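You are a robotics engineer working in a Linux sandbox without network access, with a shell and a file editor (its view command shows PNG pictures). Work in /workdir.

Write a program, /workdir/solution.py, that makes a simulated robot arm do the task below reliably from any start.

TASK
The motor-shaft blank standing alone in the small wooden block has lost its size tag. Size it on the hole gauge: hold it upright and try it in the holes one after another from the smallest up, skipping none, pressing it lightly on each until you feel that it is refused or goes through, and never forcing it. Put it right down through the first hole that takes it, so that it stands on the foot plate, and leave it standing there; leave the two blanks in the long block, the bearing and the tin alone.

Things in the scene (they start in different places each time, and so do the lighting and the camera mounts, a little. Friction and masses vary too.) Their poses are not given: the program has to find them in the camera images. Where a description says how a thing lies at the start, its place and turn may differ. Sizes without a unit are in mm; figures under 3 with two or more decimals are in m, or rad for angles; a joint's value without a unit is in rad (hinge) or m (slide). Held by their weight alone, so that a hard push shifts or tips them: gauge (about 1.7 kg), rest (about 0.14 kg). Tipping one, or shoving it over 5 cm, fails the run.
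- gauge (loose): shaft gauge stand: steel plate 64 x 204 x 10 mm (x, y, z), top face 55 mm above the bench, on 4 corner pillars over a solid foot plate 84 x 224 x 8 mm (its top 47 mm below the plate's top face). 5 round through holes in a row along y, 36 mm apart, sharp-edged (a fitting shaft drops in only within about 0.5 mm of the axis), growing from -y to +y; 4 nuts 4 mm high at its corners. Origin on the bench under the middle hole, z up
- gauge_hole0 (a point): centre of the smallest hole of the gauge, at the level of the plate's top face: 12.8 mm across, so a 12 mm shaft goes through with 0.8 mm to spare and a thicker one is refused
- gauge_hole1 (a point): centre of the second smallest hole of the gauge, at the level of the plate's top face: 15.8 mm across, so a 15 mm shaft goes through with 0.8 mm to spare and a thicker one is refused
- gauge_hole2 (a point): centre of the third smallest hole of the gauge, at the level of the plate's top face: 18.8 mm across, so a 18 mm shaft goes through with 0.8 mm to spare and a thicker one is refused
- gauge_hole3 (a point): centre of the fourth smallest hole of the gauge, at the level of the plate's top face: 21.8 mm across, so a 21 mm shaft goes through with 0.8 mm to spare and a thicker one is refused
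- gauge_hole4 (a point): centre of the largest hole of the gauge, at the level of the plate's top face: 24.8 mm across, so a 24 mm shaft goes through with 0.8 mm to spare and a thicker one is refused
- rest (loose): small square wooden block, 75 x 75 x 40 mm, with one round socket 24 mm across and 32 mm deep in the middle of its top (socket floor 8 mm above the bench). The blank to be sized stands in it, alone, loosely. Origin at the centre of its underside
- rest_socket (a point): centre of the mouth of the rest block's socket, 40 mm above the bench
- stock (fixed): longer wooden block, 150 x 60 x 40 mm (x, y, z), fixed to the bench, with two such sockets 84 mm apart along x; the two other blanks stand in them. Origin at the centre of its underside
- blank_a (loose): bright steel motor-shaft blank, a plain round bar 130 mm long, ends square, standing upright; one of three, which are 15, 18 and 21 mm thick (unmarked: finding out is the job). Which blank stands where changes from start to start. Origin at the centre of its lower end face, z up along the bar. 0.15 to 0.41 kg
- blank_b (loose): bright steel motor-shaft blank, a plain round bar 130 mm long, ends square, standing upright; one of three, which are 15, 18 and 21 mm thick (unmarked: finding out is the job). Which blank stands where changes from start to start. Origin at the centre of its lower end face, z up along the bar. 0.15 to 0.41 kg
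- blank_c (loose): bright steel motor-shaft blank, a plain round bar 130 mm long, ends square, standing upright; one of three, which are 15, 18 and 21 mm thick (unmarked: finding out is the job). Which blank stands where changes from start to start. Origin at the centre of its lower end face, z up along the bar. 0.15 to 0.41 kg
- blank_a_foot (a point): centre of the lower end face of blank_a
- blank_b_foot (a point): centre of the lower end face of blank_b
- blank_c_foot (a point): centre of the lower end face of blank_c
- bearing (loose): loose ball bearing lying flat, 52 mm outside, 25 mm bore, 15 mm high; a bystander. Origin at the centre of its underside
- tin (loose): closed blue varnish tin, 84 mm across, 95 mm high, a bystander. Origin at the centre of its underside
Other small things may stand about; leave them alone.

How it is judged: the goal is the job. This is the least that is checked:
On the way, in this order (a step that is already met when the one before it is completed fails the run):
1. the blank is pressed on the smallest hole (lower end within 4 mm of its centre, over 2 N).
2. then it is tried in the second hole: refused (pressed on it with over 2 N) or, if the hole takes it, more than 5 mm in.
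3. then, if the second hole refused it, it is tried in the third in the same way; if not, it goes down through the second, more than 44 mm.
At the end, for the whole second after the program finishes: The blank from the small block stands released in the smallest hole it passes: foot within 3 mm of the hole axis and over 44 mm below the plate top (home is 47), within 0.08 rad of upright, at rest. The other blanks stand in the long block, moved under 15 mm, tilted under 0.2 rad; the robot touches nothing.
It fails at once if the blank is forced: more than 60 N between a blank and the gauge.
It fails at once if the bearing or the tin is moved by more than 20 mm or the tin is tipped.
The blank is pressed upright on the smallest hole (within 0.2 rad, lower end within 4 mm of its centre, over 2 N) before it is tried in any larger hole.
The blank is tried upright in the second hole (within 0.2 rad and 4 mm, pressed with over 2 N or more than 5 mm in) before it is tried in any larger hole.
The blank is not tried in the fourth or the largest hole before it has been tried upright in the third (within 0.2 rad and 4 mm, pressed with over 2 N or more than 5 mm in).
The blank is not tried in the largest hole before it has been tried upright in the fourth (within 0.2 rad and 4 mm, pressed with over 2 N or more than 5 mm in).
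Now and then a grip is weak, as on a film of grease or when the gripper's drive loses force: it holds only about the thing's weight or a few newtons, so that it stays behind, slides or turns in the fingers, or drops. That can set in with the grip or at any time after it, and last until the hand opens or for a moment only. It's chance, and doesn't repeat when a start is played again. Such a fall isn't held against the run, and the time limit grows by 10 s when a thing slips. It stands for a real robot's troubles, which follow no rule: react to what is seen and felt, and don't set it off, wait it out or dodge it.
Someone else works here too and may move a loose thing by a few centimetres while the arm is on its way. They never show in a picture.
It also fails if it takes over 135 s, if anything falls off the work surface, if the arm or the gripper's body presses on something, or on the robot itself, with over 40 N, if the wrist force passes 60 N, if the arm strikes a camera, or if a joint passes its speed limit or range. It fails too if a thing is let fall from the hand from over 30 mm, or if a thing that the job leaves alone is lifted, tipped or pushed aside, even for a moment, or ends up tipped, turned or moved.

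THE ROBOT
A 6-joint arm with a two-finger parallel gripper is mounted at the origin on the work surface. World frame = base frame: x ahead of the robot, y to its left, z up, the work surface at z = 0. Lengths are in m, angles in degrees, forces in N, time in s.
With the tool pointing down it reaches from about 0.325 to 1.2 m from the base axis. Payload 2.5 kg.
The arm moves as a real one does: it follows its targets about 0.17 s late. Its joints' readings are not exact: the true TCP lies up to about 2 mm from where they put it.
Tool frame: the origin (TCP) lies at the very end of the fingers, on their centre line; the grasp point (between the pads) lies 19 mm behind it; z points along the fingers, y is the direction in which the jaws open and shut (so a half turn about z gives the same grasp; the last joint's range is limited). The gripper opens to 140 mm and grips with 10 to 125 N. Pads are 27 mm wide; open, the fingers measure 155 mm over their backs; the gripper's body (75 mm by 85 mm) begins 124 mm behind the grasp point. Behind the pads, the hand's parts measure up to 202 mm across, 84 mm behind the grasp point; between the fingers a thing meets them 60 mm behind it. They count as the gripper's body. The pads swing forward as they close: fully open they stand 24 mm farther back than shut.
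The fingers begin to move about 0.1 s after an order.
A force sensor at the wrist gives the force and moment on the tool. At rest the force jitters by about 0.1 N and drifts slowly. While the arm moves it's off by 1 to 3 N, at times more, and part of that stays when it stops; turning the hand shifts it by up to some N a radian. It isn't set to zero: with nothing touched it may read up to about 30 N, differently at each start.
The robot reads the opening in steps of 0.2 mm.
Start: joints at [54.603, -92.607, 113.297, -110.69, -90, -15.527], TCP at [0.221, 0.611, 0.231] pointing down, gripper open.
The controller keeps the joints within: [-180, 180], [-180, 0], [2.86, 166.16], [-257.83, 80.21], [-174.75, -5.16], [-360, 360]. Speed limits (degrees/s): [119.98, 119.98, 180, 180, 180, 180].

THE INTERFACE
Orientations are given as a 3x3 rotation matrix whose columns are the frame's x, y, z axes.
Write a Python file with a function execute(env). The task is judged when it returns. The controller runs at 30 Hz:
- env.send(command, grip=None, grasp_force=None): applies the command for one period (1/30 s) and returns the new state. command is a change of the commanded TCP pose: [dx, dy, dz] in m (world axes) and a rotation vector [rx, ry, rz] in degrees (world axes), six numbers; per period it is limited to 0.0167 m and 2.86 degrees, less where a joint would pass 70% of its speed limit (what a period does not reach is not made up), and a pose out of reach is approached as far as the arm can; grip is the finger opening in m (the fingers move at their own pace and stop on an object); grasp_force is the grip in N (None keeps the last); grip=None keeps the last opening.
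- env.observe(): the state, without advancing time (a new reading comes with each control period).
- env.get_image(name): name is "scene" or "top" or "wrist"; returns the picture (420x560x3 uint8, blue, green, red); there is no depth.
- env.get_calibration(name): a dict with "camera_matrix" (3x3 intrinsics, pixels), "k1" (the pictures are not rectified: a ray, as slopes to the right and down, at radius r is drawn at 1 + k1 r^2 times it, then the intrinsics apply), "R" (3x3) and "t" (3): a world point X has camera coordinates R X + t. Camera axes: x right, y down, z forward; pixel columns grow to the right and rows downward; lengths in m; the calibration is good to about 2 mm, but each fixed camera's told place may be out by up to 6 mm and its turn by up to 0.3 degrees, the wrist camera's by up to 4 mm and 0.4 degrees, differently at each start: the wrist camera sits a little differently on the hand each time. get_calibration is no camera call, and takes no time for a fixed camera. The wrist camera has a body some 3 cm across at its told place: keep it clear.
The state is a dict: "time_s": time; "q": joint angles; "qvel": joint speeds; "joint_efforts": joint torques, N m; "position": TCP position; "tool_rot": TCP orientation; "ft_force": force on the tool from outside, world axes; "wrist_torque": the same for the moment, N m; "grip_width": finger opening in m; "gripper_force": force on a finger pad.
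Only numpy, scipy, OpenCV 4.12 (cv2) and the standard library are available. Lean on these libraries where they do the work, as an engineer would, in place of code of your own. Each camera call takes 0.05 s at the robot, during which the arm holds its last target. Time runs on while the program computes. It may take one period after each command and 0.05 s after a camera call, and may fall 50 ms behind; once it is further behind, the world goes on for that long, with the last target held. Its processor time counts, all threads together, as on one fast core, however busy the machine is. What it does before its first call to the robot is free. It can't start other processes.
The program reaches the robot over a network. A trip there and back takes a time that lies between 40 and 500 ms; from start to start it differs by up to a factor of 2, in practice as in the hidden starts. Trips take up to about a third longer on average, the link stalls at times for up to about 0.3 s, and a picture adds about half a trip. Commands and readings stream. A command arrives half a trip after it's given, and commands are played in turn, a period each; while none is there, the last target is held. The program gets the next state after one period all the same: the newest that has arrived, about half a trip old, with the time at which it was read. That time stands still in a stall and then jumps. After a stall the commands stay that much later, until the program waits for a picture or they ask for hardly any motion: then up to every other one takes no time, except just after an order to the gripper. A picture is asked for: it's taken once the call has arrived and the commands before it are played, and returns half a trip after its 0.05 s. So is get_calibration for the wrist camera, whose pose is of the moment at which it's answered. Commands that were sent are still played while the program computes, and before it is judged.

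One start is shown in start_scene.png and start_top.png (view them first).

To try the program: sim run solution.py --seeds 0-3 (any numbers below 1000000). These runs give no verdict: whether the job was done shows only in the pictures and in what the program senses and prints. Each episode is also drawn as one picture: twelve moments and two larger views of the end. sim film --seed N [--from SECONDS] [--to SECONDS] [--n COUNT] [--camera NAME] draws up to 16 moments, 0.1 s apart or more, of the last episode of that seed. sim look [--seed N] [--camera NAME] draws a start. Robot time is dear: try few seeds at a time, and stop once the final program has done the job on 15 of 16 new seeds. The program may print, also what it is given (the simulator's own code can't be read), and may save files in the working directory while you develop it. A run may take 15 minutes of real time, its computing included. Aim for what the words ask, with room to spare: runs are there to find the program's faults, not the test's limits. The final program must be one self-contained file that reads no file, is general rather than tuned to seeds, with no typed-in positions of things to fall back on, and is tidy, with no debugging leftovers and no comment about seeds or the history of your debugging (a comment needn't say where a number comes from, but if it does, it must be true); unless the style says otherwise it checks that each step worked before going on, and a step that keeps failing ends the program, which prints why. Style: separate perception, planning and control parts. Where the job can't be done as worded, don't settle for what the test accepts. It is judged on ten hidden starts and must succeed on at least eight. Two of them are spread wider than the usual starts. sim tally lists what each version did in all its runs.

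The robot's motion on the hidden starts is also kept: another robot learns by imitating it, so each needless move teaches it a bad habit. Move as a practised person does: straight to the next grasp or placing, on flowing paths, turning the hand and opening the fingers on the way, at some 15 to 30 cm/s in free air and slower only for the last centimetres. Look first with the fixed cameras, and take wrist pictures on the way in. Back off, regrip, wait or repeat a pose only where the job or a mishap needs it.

View /workdir/start_scene.png

View /workdir/start_top.png

```bash
cd /workdir; ls -la; sim --help; sim run --help; sim look --help; sim film --help; nproc; python3 -c "import cv2,scipy,numpy;print(cv2.__version__,scipy.__version__,numpy.__version__)"; python3 -c "import matplotlib"
```

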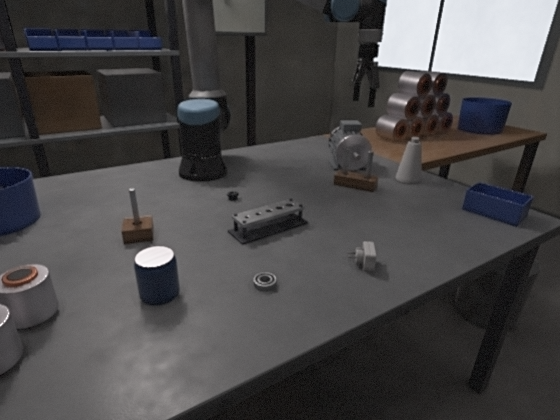

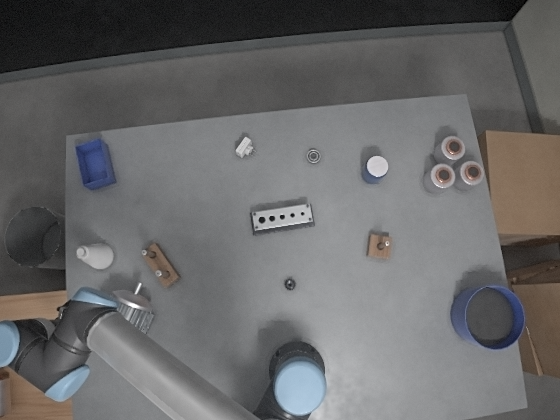

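```text
total 604
drwxr-xr-x  3 agent agent   4096 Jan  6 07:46 .
drwxr-xr-x 23 root  root    4096 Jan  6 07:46 ..
drwxr-xr-x  2 agent agent   4096 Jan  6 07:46 pics
-rw-r--r--  1 agent agent 309038 Jan  1  1970 start_scene.png
-rw-r--r--  1 agent agent 293971 Jan  1  1970 start_top.png
usage: sim [-h] {run,look,film,tally} ...

positional arguments:
  {run,look,film,tally}

options:
  -h, --help            show this help message and exit
usage: sim run [-h] [--seeds SEEDS] [--film] program

positional arguments:
  program

options:
  -h, --help     show this help message and exit
  --seeds SEEDS
  --film
usage: sim look [-h] [--seed SEED] [--camera CAMERA]

options:
  -h, --help       show this help message and exit
  --seed SEED
  --camera CAMERA
usage: sim film [-h] [--seed SEED] [--from START] [--to STOP] [--n N]
                [--camera CAMERA]

options:
  -h, --help       show this help message and exit
  --seed SEED
  --from START
  --to STOP
  --n N
  --camera CAMERA
4
4.12.0 1.16.1 2.3.5
Traceback (most recent call last):
  File "<string>", line 1, in <module>
    import matplotlib
ModuleNotFoundError: No module named 'matplotlib'
```

```bash
cd /workdir; for s in 0 1 2; do sim look --seed $s; done; sim look --seed 0 --camera wrist; ls -la pics
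mkdir -p data; cat > probe.py <<'E'
import numpy as np, cv2, pickle, time
def execute(env):
    s=env.observe(); print(s)
    out={}
    for n in ("scene","top","wrist"):
        im=env.get_image(n); c=env.get_calibration(n); print(n,c, env.observe()['time_s'])
        out[n]=(im,c)
    out['s']=s
    pickle.dump(out,open('/workdir/data/start_%d.pkl'%(abs(out['top'][1]['t'][0])*1e6),'wb'))
E
sim run probe.py --seeds 0
```

```text
picture: /workdir/pics/look_1.png
picture: /workdir/pics/look_2.png
picture: /workdir/pics/look_3.png
picture: /workdir/pics/look_4.png
total 1220
drwxr-xr-x 2 agent agent   4096 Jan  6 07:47 .
drwxr-xr-x 3 agent agent   4096 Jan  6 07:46 ..
-rw-r--r-- 1 agent agent 303189 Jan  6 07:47 look_1.png
-rw-r--r-- 1 agent agent 304450 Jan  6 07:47 look_2.png
-rw-r--r-- 1 agent agent 302856 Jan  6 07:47 look_3.png
-rw-r--r-- 1 agent agent 321248 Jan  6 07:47 look_4.png
seed 0: ran (3.63 s)
  peaks (forces smoothed over 0.04 s; joint_speed as a share of its limit): {'wrist_N': 0.03, 'joint_speed': 0.0}
  printed:
    {'time_s': 0.0, 'q': array([  54.60169021,  -92.60781619,  113.2989489 , -110.68925986,
            -90.00026073,  -15.53025284]), 'qvel': array([ 0.04018924, -0.02767668, -0.09157805, -0.05599357, -0.05690146,
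           -0.0102901 ]), 'joint_efforts': array([ 1.69215805e-02, -4.01069883e+01, -4.47069505e+01, -4.28286554e+00,
           -1.38844733e-02,  8.43330205e-03]), 'position': array([0.22093572, 0.61128808, 0.23119377]), 'tool_rot': array([[ 3.39855276e-01,  9.40477746e-01, -1.52250300e-05],
           [ 9.40477746e-01, -3.39855276e-01, -2.92809781e-05],
           [-3.27124150e-05, -4.36750698e-06, -9.99999999e-01]]), 'ft_force': array([  3.8981582 ,   7.57618475, -12.69546265]), 'wrist_torque': array([ 0.18782057, -0.23164322, -0.07973772]), 'gripper_force': 0.0, 'grip_width': 0.13991900000000002}
    scene {'camera_matrix': array([[367.95901601,   0.        , 276.14579699],
           [  0.        , 367.95901601, 207.01860709],
           [  0.        ,   0.        ,   1.        ]]), 'k1': 0.00323437132196826, 'R': array([[ 0.54039165,  0.84140494,  0.00381968],
           [ 0.39267983, -0.24817819, -0.8855564 ],
           [-0.74416357,  0.4800472 , -0.46451617]]), 't': array([-0.29968648, -0.15683598,  1.45231666])} 0.4417
    top {'camera_matrix': array([[405.11033054,   0.        , 279.35191164],
           [  0.        , 405.11033054, 207.22312496],
           [  0.        ,   0.        ,   1.        ]]), 'k1': -0.10296620043778065, 'R': array([[-0.00728974, -0.99997293,  0.00100297],
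           [-0.98153124,  0.00696356, -0.19117513],
           [ 0.19116297, -0.00237806, -0.98155543]]), 't': array([-5.90459661e-04,  5.51661521e-01,  1.34675600e+00])} 1.1167
    wrist {'camera_matrix': array([[363.4002796 ,   0.        , 281.58324695],
           [  0.        , 363.4002796 , 210.22775403],
           [  0.        ,   0.        ,   1.        ]]), 'k1': -0.09641598619741486, 'R': array([[ 9.40359213e-01, -3.40182884e-01,  3.94307376e-04],
           [-3.29843031e-01, -9.11492178e-01,  2.45734786e-01],
           [-8.32353601e-02, -2.31209030e-01, -9.69337021e-01]]), 't': array([-0.00250545,  0.59806006,  0.62062765])} 2.1417
1 run
```

```bash
cd /workdir; python3 -c "
import cv2,numpy as np
i=[cv2.imread('pics/look_%d.png'%k) for k in (1,2,3,4)];print(i[0].shape)
cv2.imwrite('v.png',np.vstack([np.hstack(i[:2]),np.hstack(i[2:])]))"; ls data pics
for s in 1 2 3 4 5 6 7 8 9 10 11 12; do sim look --seed $s --camera top; done

```

View /workdir/v.png

```text
(420, 560, 3)
data:
start_590.pkl

pics:
look_1.png
look_2.png
look_3.png
look_4.png
picture: /workdir/pics/look_5.png
picture: /workdir/pics/look_6.png
picture: /workdir/pics/look_7.png
picture: /workdir/pics/look_8.png
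picture: /workdir/pics/look_9.png
picture: /workdir/pics/look_10.png
picture: /workdir/pics/look_11.png
picture: /workdir/pics/look_12.png
picture: /workdir/pics/look_13.png
picture: /workdir/pics/look_14.png
picture: /workdir/pics/look_15.png
picture: /workdir/pics/look_16.png
```

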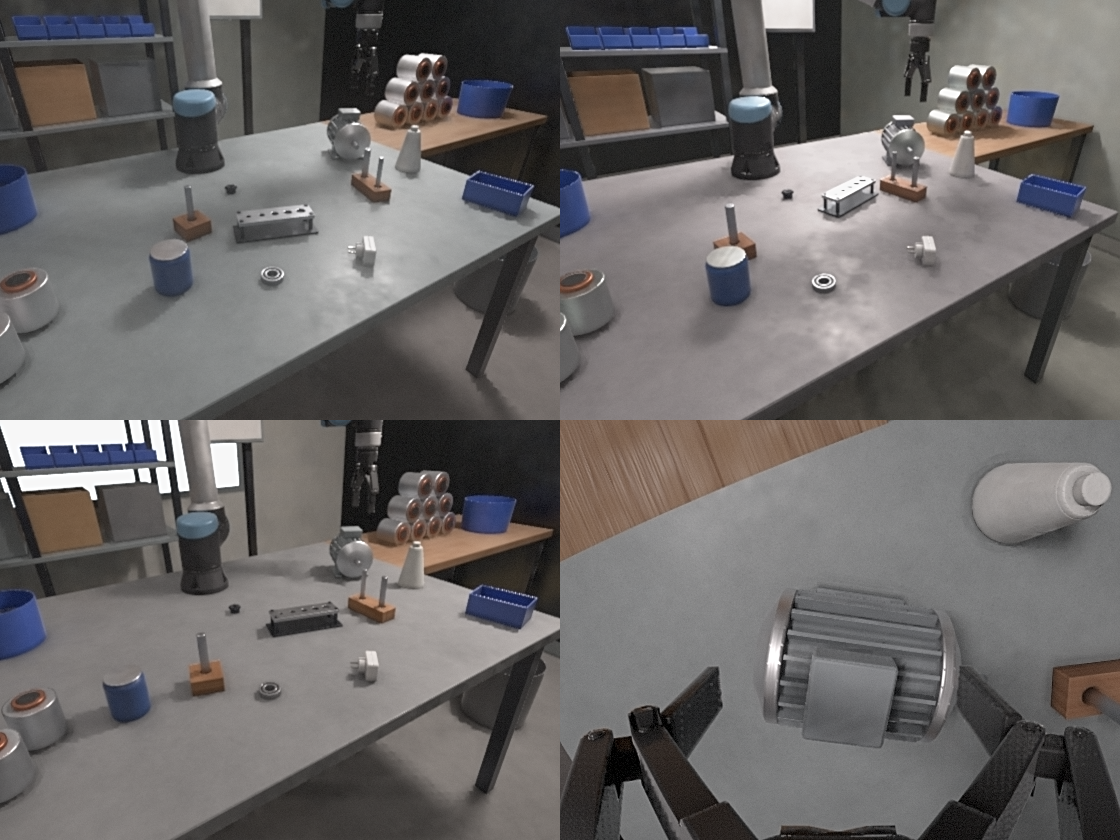

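```bash
cd /workdir; python3 -c "
import cv2,numpy as np
i=[cv2.resize(cv2.imread('pics/look_%d.png'%k)[100:340,90:460],None,fx=1.5,fy=1.5,interpolation=cv2.INTER_CUBIC) for k in range(5,17)]
cv2.imwrite('v.png',np.vstack([np.hstack(i[k:k+3]) for k in range(0,12,3)]))"
```

View /workdir/v.png

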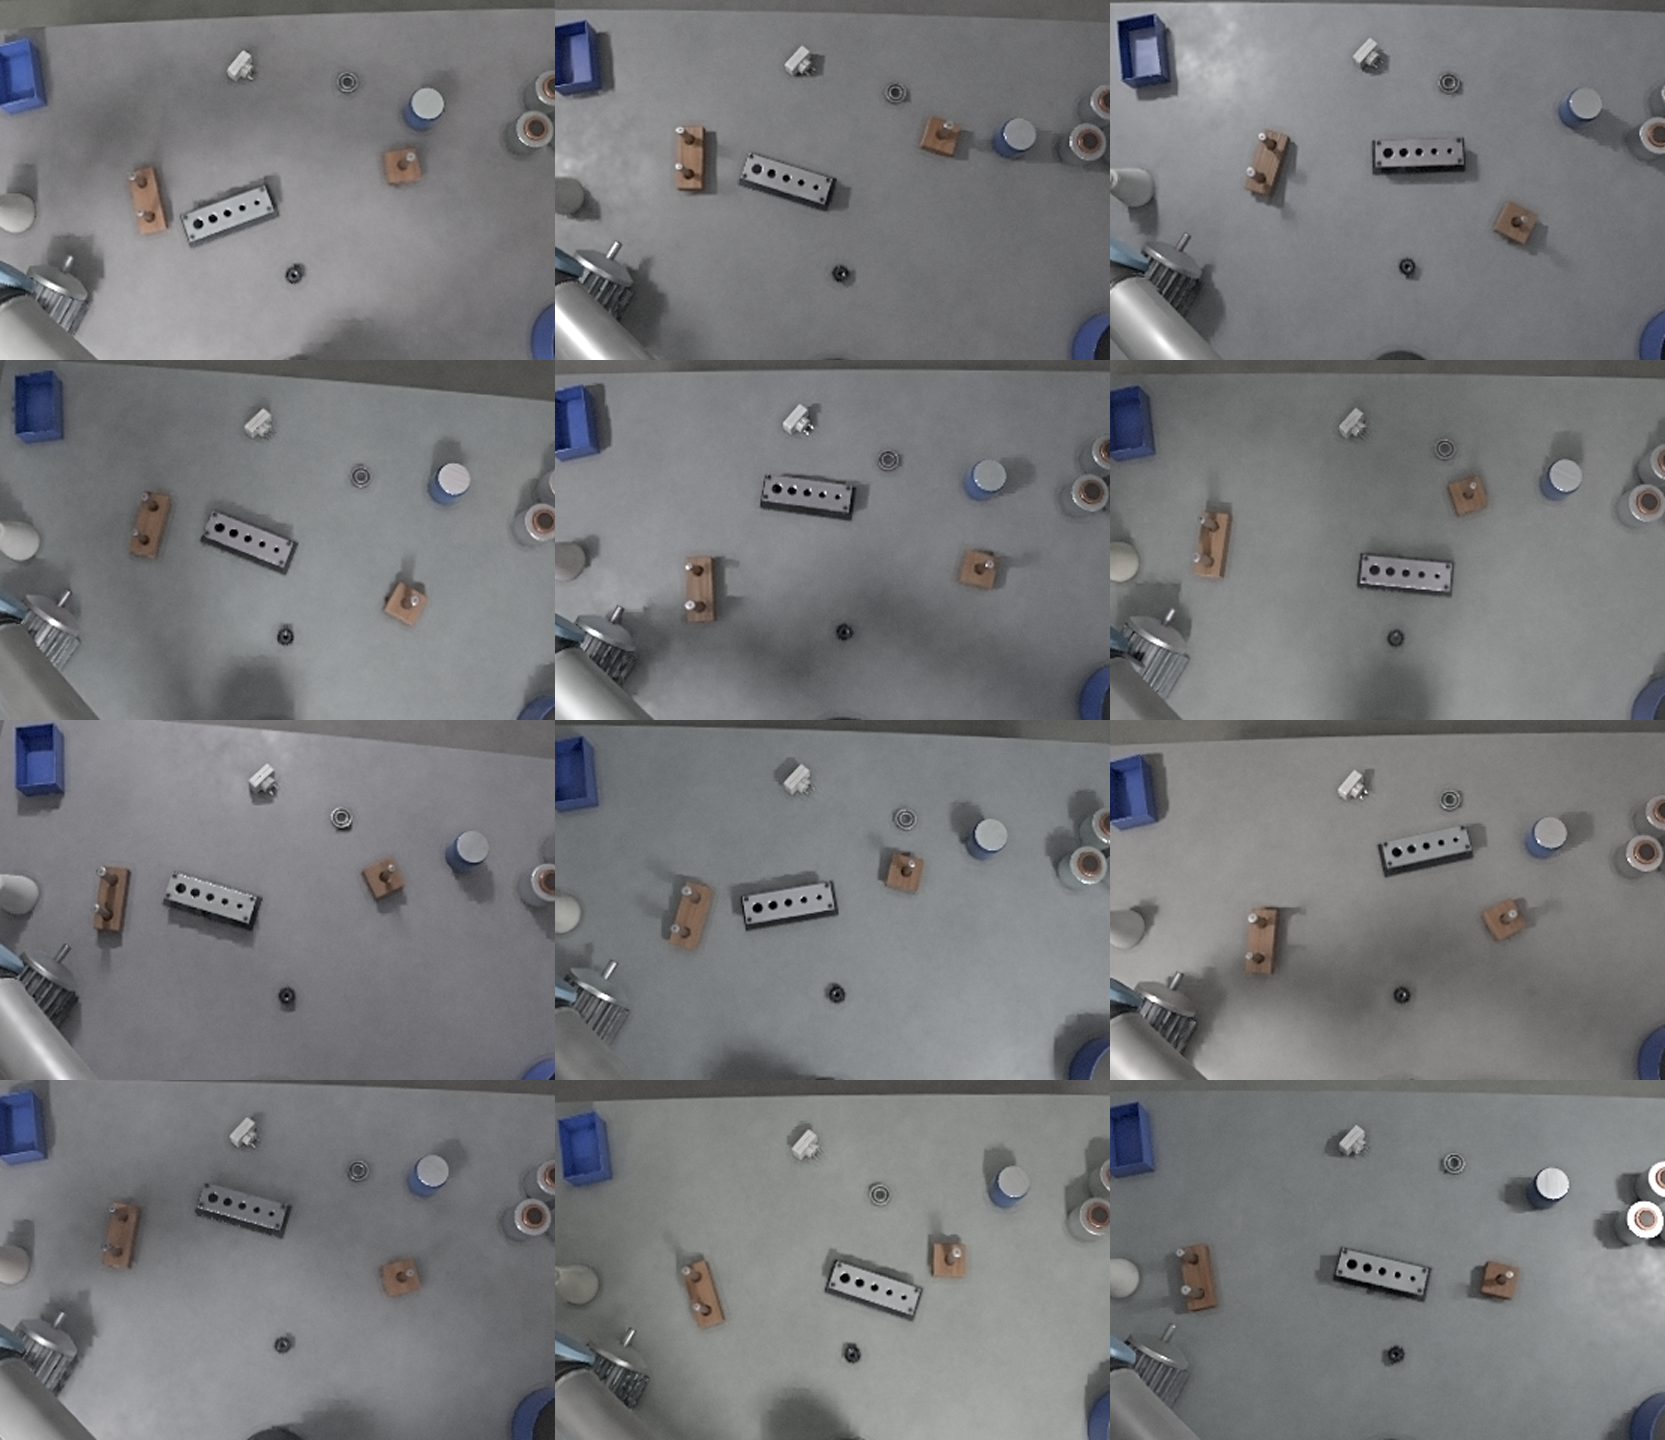

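```bash
cd /workdir; cat > common.py <<'E'
import numpy as np, cv2
from scipy.spatial.transform import Rotation as Rot
HOLE_R=np.array([12.8,15.8,18.8,21.8,24.8])/2000
HOLE_Y=(np.arange(5)-2)*0.036
class View:
    def __init__(s,im,c):
        s.im=im; s.K=np.array(c['camera_matrix']); s.k1=c['k1']; s.R=np.array(c['R']); s.t=np.array(c['t'])
    def project(s,X):
        P=X@s.R.T+s.t; u=P[...,:2]/P[...,2:]
        u=u*(1+s.k1*np.minimum((u*u).sum(-1,keepdims=True),1.5))
        return u*s.K[0,0]+s.K[:2,2]
    def plan(s,z,lo,hi,step):
        xs=np.arange(lo[0],hi[0],step); ys=np.arange(lo[1],hi[1],step)
        X,Y=np.meshgrid(xs,ys); p=s.project(np.stack([X,Y,np.full_like(X,z)],-1)).astype(np.float32)
        return cv2.remap(s.im,p[...,0],p[...,1],cv2.INTER_LINEAR)
def rz(a): return np.array([[np.cos(a),-np.sin(a)],[np.sin(a),np.cos(a)]])
LO=np.array([0.25,-0.6]);HI=np.array([1.0,0.6])
def find_rest(v):
    st=0.002; im=v.plan(0.04,LO,HI,st); h=cv2.cvtColor(cv2.GaussianBlur(im,(0,0),1),cv2.COLOR_BGR2HSV)
    m=cv2.inRange(h,(3,70,40),(22,255,255)); m=cv2.morphologyEx(m,cv2.MORPH_CLOSE,np.ones((5,5)))
    best=None
    for c in cv2.findContours(m,0,1)[0]:
        (x,y),(w,hh),a=cv2.minAreaRect(c); e=abs(w*st-.078)+abs(hh*st-.078)
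        if best is None or e<best[0]: best=(e,LO+st*np.array([x,y]))
    return best
def find_gauge(v):
    st=0.003; g=cv2.cvtColor(v.plan(0.055,LO,HI,st),cv2.COLOR_BGR2GRAY).astype(np.float32)
    n=40; X,Y=np.meshgrid(*[np.arange(-n,n+1)*st]*2); best=(-1,)
    for a in np.radians(np.arange(-180,180,4)):
        x=X*np.cos(a)+Y*np.sin(a); y=-X*np.sin(a)+Y*np.cos(a)
        m=(abs(x)<.026)&(abs(y)<.09); T=np.zeros_like(x)
        for hy,r in zip(HOLE_Y,HOLE_R): T-=np.clip((r-np.hypot(x,y-hy))/st+.5,0,1)
        T=((T-T[m].mean())*m).astype(np.float32); T/=np.linalg.norm(T); m=m.astype(np.float32)
        f=lambda a,b:cv2.matchTemplate(a,b,cv2.TM_CCORR)
        s=f(g,T)/np.sqrt(np.maximum(f(g*g,m)-f(g,m)**2/m.sum(),0)+m.sum()*25)
        _,mx,_,p=cv2.minMaxLoc(s)
        if mx>best[0]: best=(mx,LO+(np.array(p)+n)*st,a)
    return best
E
cat > explore.py <<'E'
import pickle
exec(open('/workdir/common.py').read())
def down(yaw):
    c,s=np.cos(yaw),np.sin(yaw); return np.array([[c,s,0],[s,-c,0],[0,0,-1.]])
def execute(env):
    s=env.observe(); P=s['position'].copy(); R=s['tool_rot'].copy(); log=[]; pics=[]
    def step(p,r,**k):
        nonlocal P,R,s
        s=env.send(list(p-P)+list(Rot.from_matrix(r@R.T).as_rotvec(degrees=True)),**k); P=p;R=r; log.append((P,R,s))
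    def move(p,r=None,T=1,**k):
        r=R if r is None else r
        p0,r0=P,R; w=Rot.from_matrix(r@r0.T).as_rotvec(); n=int(T*30)
        for i in range(1,n+1):
            u=i/n;u=u**3*(10-15*u+6*u*u); step(p0+(np.array(p)-p0)*u,Rot.from_rotvec(w*u).as_matrix()@r0,**(k if i==1 else {}))
    def pic(tag,n='wrist',wait=.5):
        if wait: move(P,T=wait)
        t0=env.observe(); im=env.get_image(n); s1=env.observe(); c=env.get_calibration(n); pics.append((tag,im,c,t0,s1,env.observe())); return View(im,c)
    try:
        top=pic('top','top',0); pic('scene','scene',0); pic('start',wait=0)
        e,rest=find_rest(top); sc,g,a=find_gauge(top); print(e,rest,sc,g,a)
        move([*rest,.22],down(a),4.5,grip=.06); pic('pre22',wait=0)
        move([*rest,.17],T=1); pic('pre17')
        move([*rest,.08],T=1); pic('open')
        move(P,T=1.5,grip=0.,grasp_force=60); pic('grip'); print(s)
        move([*rest,.17],T=1); pic('lift')
        h=lambda i:g+rz(a)@[0,HOLE_Y[i]]
        move([*h(0),.155],T=1.5); pic('hover')
        for i in (0,1):
            move([*h(i),.132],T=.7); pic('low')
            f0=s['ft_force'].copy()
            while s['ft_force'][2]-f0[2]<3 and P[2]>.115: step(P-[0,0,.0001],R)
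            pic('press'); print(P,s['position'],s['ft_force']-f0,s['grip_width'])
            move(P+[0,0,.01],T=.5)
        pic('top2','top')
    finally:
        pickle.dump((log,pics),open('/workdir/data/ex_%d.pkl'%(abs(top.t[0])*1e6),'wb'))
E
python3 -c "
from common import *;import pickle,time
d=pickle.load(open('data/start_590.pkl','rb'));v=View(*d['top']);t=time.time();print(find_rest(v),find_gauge(v),time.time()-t)"
sim run explore.py --seeds 0-1; ls data pics
```

```text
(0.011701057434082021, array([ 0.45920135, -0.20521161])) (0.9225910305976868, array([ 0.577, -0.015]), np.float64(-0.3490658503988659)) 0.21994781494140625
seed 0: ran (37.95 s, 0.26 s of it while the program computed)
  peaks (forces smoothed over 0.04 s; joint_speed as a share of its limit): {'wrist_N': 25.09, 'joint_speed': 0.46}
  printed:
    0.010752082824707035 [ 0.45943668 -0.20527512] 0.9226792454719543 [ 0.577 -0.015] -0.3490658503988659
    {'time_s': 15.1, 'q': array([ -44.3009801 ,  -99.66922534,  136.82062619, -127.15705755,
            -90.00015815,  -24.30106551]), 'qvel': array([-0.0517878 ,  0.01374278, -0.09898996,  0.00165014, -0.07901552,
            0.04126173]), 'joint_efforts': array([ 1.67544098e-02, -2.21057749e+01, -3.85892767e+01, -4.19386496e+00,
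           -1.08570017e-04,  5.31475935e-03]), 'position': array([ 0.45946115, -0.20526093,  0.08004728]), 'tool_rot': array([[ 9.39693128e-01, -3.42018744e-01,  6.87298929e-05],
           [-3.42018739e-01, -9.39693129e-01, -7.09298523e-05],
           [ 8.88443471e-05,  4.31453834e-05, -9.99999995e-01]]), 'ft_force': array([  5.5523569 ,   5.28303686, -12.28603101]), 'wrist_torque': array([ 0.07965572, -0.13988539, -0.01877243]), 'gripper_force': 58.256574158440344, 'grip_width': 0.016259}
    [ 0.55237455 -0.08265787  0.1249    ] [ 0.55325214 -0.08308049  0.12666432] [-4.13784228  1.07484915 21.69571008] 0.016259
    [ 0.56468727 -0.04882893  0.1251    ] [ 0.56543394 -0.04913703  0.12665042] [-3.0843506   0.41499303 19.49554068] 0.016259
seed 1: ran (36.12 s, 0.26 s of it while the program computed)
  peaks (forces smoothed over 0.04 s; joint_speed as a share of its limit): {'wrist_N': 23.24, 'joint_speed': 0.46}
  printed:
    0.01413063812255859 [ 0.53000577 -0.26553754] 0.8997586369514465 [0.43  0.147] 0.2792526803190927
    {'time_s': 14.65, 'q': array([ -43.68215933,  -90.16165192,  128.39656553, -128.26991855,
            -89.99736341,  -59.68278179]), 'qvel': array([-0.02499713,  0.05771526, -0.00742625,  0.01906601, -0.06924674,
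           -0.02763145]), 'joint_efforts': array([-1.21794315e-01, -3.57361659e+01, -3.61899950e+01, -3.85545577e+00,
           -1.33059004e-01, -1.05646740e-02]), 'position': array([ 0.53022994, -0.26575677,  0.08027038]), 'tool_rot': array([[ 9.61258615e-01,  2.75647693e-01,  4.73611357e-04],
           [ 2.75647880e-01, -9.61258600e-01, -3.88679381e-04],
           [ 3.48124415e-04,  5.04171370e-04, -9.99999812e-01]]), 'ft_force': array([ 0.10995084, -7.28067568,  0.63046801]), 'wrist_torque': array([ 0.06980034,  0.00286223, -0.1253138 ]), 'gripper_force': 58.568023818288566, 'grip_width': 0.019465}
    [0.44984589 0.07778916 0.1256    ] [0.45082723 0.07759808 0.12712266] [-3.19053648  1.08559435 23.2011816 ] 0.019465
    [0.43992294 0.11239458 0.1259    ] [0.44081879 0.11228557 0.12720264] [-2.78722462  0.48985582 20.37190115] 0.019465
seed 0 drawn, picture: /workdir/pics/film_3_0.png
seed 1 drawn, picture: /workdir/pics/film_3_1.png
2 run
data:
ex_32862.pkl
ex_590.pkl
start_590.pkl

pics:
film_3_0.png
film_3_1.png
look_1.png
look_10.png
look_11.png
look_12.png
look_13.png
look_14.png
look_15.png
look_16.png
look_2.png
look_3.png
look_4.png
look_5.png
look_6.png
look_7.png
look_8.png
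look_9.png
```

```bash
cd /workdir; cat > show.py <<'E'
import pickle,sys,cv2,numpy as np
np.set_printoptions(precision=4,suppress=True,linewidth=200)
for f,o in (('590','a'),('32862','b')):
    log,pics=pickle.load(open('data/ex_%s.pkl'%f,'rb'))
    ims=[]
    for tag,im,c,s0,s1,s2 in pics:
        C=-c['R'].T@c['t']
        print(tag,s0['time_s'],s1['time_s'],s2['time_s'],s2['position'],s2['tool_rot'].T@(C-s2['position']),s2['ft_force'],s2['wrist_torque'],s2['grip_width'])
        im=im.copy();cv2.putText(im,tag,(5,20),0,.7,(0,255,255),2);ims.append(im)
    ims=ims[3:12]
    cv2.imwrite(o+'.png',np.vstack([np.hstack(ims[k:k+3]) for k in (0,3,6)]))
E
python3 show.py
```

View /workdir/a.png

View /workdir/b.png

```text
top 0.0 0.4417 0.4417 [0.2209 0.6113 0.2312] [-0.5547  0.2675 -1.1962] [  3.7735   7.5731 -12.6674] [ 0.1787 -0.2335 -0.0728] 0.13991900000000002
scene 0.4417 1.1167 1.1167 [0.2209 0.6113 0.2312] [-0.6618  1.3911 -0.3057] [  3.8477   7.6534 -12.6848] [ 0.1852 -0.2356 -0.0924] 0.13991900000000002
start 1.1167 1.7083 2.1417 [0.221  0.6113 0.2312] [ 0.0822  0.0025 -0.2234] [  4.0041   7.6336 -12.6547] [ 0.1851 -0.2282 -0.0819] 0.13991900000000002
pre22 6.9167 7.6333 8.0083 [ 0.4594 -0.2053  0.22  ] [ 0.0822  0.0025 -0.2234] [  5.6329   5.2696 -12.6841] [ 0.0802 -0.1401 -0.0133] 0.059998
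pre17 9.5083 10.1667 10.55 [ 0.4594 -0.2052  0.17  ] [ 0.0822  0.0025 -0.2234] [  5.5727   5.1071 -12.6186] [ 0.0775 -0.1285 -0.0149] 0.059998
open 12.025 12.65 13.1 [ 0.4594 -0.2052  0.08  ] [ 0.0822  0.0026 -0.2234] [  5.5256   5.2671 -12.7548] [ 0.0777 -0.1355 -0.0117] 0.059998
grip 15.1 15.7417 16.1083 [ 0.4595 -0.2053  0.0801] [ 0.0822  0.0025 -0.2234] [  5.4349   5.1646 -12.355 ] [ 0.0796 -0.138  -0.006 ] 0.016259
lift 17.5833 18.275 18.6583 [ 0.4593 -0.2051  0.1698] [ 0.0822  0.0026 -0.2234] [  5.5763   5.3089 -15.4244] [ 0.0909 -0.1384 -0.0085] 0.016259
hover 20.6417 21.2583 21.6833 [ 0.5522 -0.0825  0.1548] [ 0.0822  0.0026 -0.2234] [  5.5122   5.2292 -15.2849] [ 0.0866 -0.1289 -0.0179] 0.016259
low 22.8417 23.5667 24.0 [ 0.5522 -0.0825  0.1318] [ 0.0822  0.0025 -0.2234] [  5.4113   5.1414 -15.1825] [ 0.0807 -0.1257 -0.0126] 0.016259
press 26.85 27.5667 27.9583 [ 0.5537 -0.0832  0.1266] [ 0.0822  0.0026 -0.2234] [ 0.9438  7.2163 11.7548] [ 0.9671  1.7476 -0.0191] 0.016259
low 29.65 30.5083 30.8583 [ 0.5645 -0.0487  0.1318] [ 0.0822  0.0025 -0.2234] [  5.5196   5.196  -15.1743] [ 0.0787 -0.1295 -0.0222] 0.016259
press 33.7167 34.3333 34.8417 [ 0.5658 -0.0492  0.1266] [ 0.0822  0.0026 -0.2234] [1.2157 6.7748 8.9928] [ 0.7242  1.6255 -0.0238] 0.016259
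top2 35.825 36.4667 36.4667 [ 0.5645 -0.0487  0.1349] [-0.2804  0.0513 -1.2924] [  5.5324   5.1666 -15.1195] [ 0.0894 -0.1288 -0.0095] 0.016259
top 0.0 0.3917 0.3917 [0.2209 0.6113 0.2312] [-0.5507  0.2475 -1.2172] [ 1.1434 -7.1863 -3.2979] [-0.0783  0.0227 -0.0848] 0.13991900000000002
scene 0.3917 0.9667 0.9667 [0.2209 0.6113 0.2312] [-0.681   1.401  -0.2673] [ 1.1411 -7.0842 -3.2663] [-0.085   0.0138 -0.0844] 0.13991900000000002
start 0.9667 1.5167 1.9333 [0.2209 0.6113 0.2312] [ 0.0822  0.0025 -0.2234] [ 1.1671 -7.2318 -3.3421] [-0.0884  0.0377 -0.0942] 0.13991900000000002
pre22 6.7167 7.2917 7.6833 [ 0.53   -0.2656  0.22  ] [ 0.0822  0.0025 -0.2234] [-0.1676 -7.4008 -3.1951] [-0.0413  0.0413 -0.1221] 0.059998
pre17 9.175 9.7917 10.2333 [ 0.53   -0.2656  0.17  ] [ 0.0822  0.0025 -0.2234] [-0.0933 -7.3006 -3.114 ] [-0.0441  0.0351 -0.127 ] 0.059998
open 11.7667 12.275 12.6583 [ 0.53   -0.2656  0.08  ] [ 0.0822  0.0025 -0.2234] [-0.1323 -7.4447 -3.2153] [-0.0398  0.0453 -0.1294] 0.059998
grip 14.65 15.2583 15.65 [ 0.5303 -0.2657  0.0803] [ 0.0822  0.0025 -0.2234] [ 0.1543 -7.1744  0.5532] [ 0.075   0.004  -0.1251] 0.019465
lift 17.175 17.7917 18.2083 [ 0.5298 -0.2653  0.1696] [ 0.0822  0.0025 -0.2234] [-0.0637 -7.2694 -7.3277] [-0.0463  0.0432 -0.1226] 0.019465
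hover 20.2167 20.8 21.1417 [0.4495 0.0779 0.1547] [ 0.0822  0.0026 -0.2234] [ 0.0038 -7.4739 -7.146 ] [-0.0228  0.0361 -0.1219] 0.019465
low 22.3833 22.9583 23.325 [0.4495 0.0779 0.1317] [ 0.0822  0.0025 -0.2234] [-0.1429 -7.2887 -7.0442] [-0.0283  0.0408 -0.1153] 0.019465
press 25.9333 26.6167 26.9417 [0.4512 0.0775 0.1271] [ 0.0822  0.0025 -0.2234] [-4.0023 -6.3076 19.5398] [ 0.4331  1.7304 -0.1276] 0.019465
low 28.65 29.225 29.55 [0.4396 0.1124 0.1317] [ 0.0822  0.0025 -0.2234] [ 0.0177 -7.2897 -7.155 ] [-0.0335  0.0463 -0.1225] 0.019465
press 32.1333 32.725 33.0833 [0.4411 0.1123 0.1272] [ 0.0822  0.0025 -0.2234] [-3.6539 -6.8137 16.0681] [ 0.246   1.5396 -0.1124] 0.019465
top2 34.075 34.6083 34.6083 [0.4396 0.1124 0.1356] [-0.1957  0.051  -1.3128] [-0.0748 -7.4437 -7.0218] [-0.0239  0.0425 -0.1279] 0.019465
```

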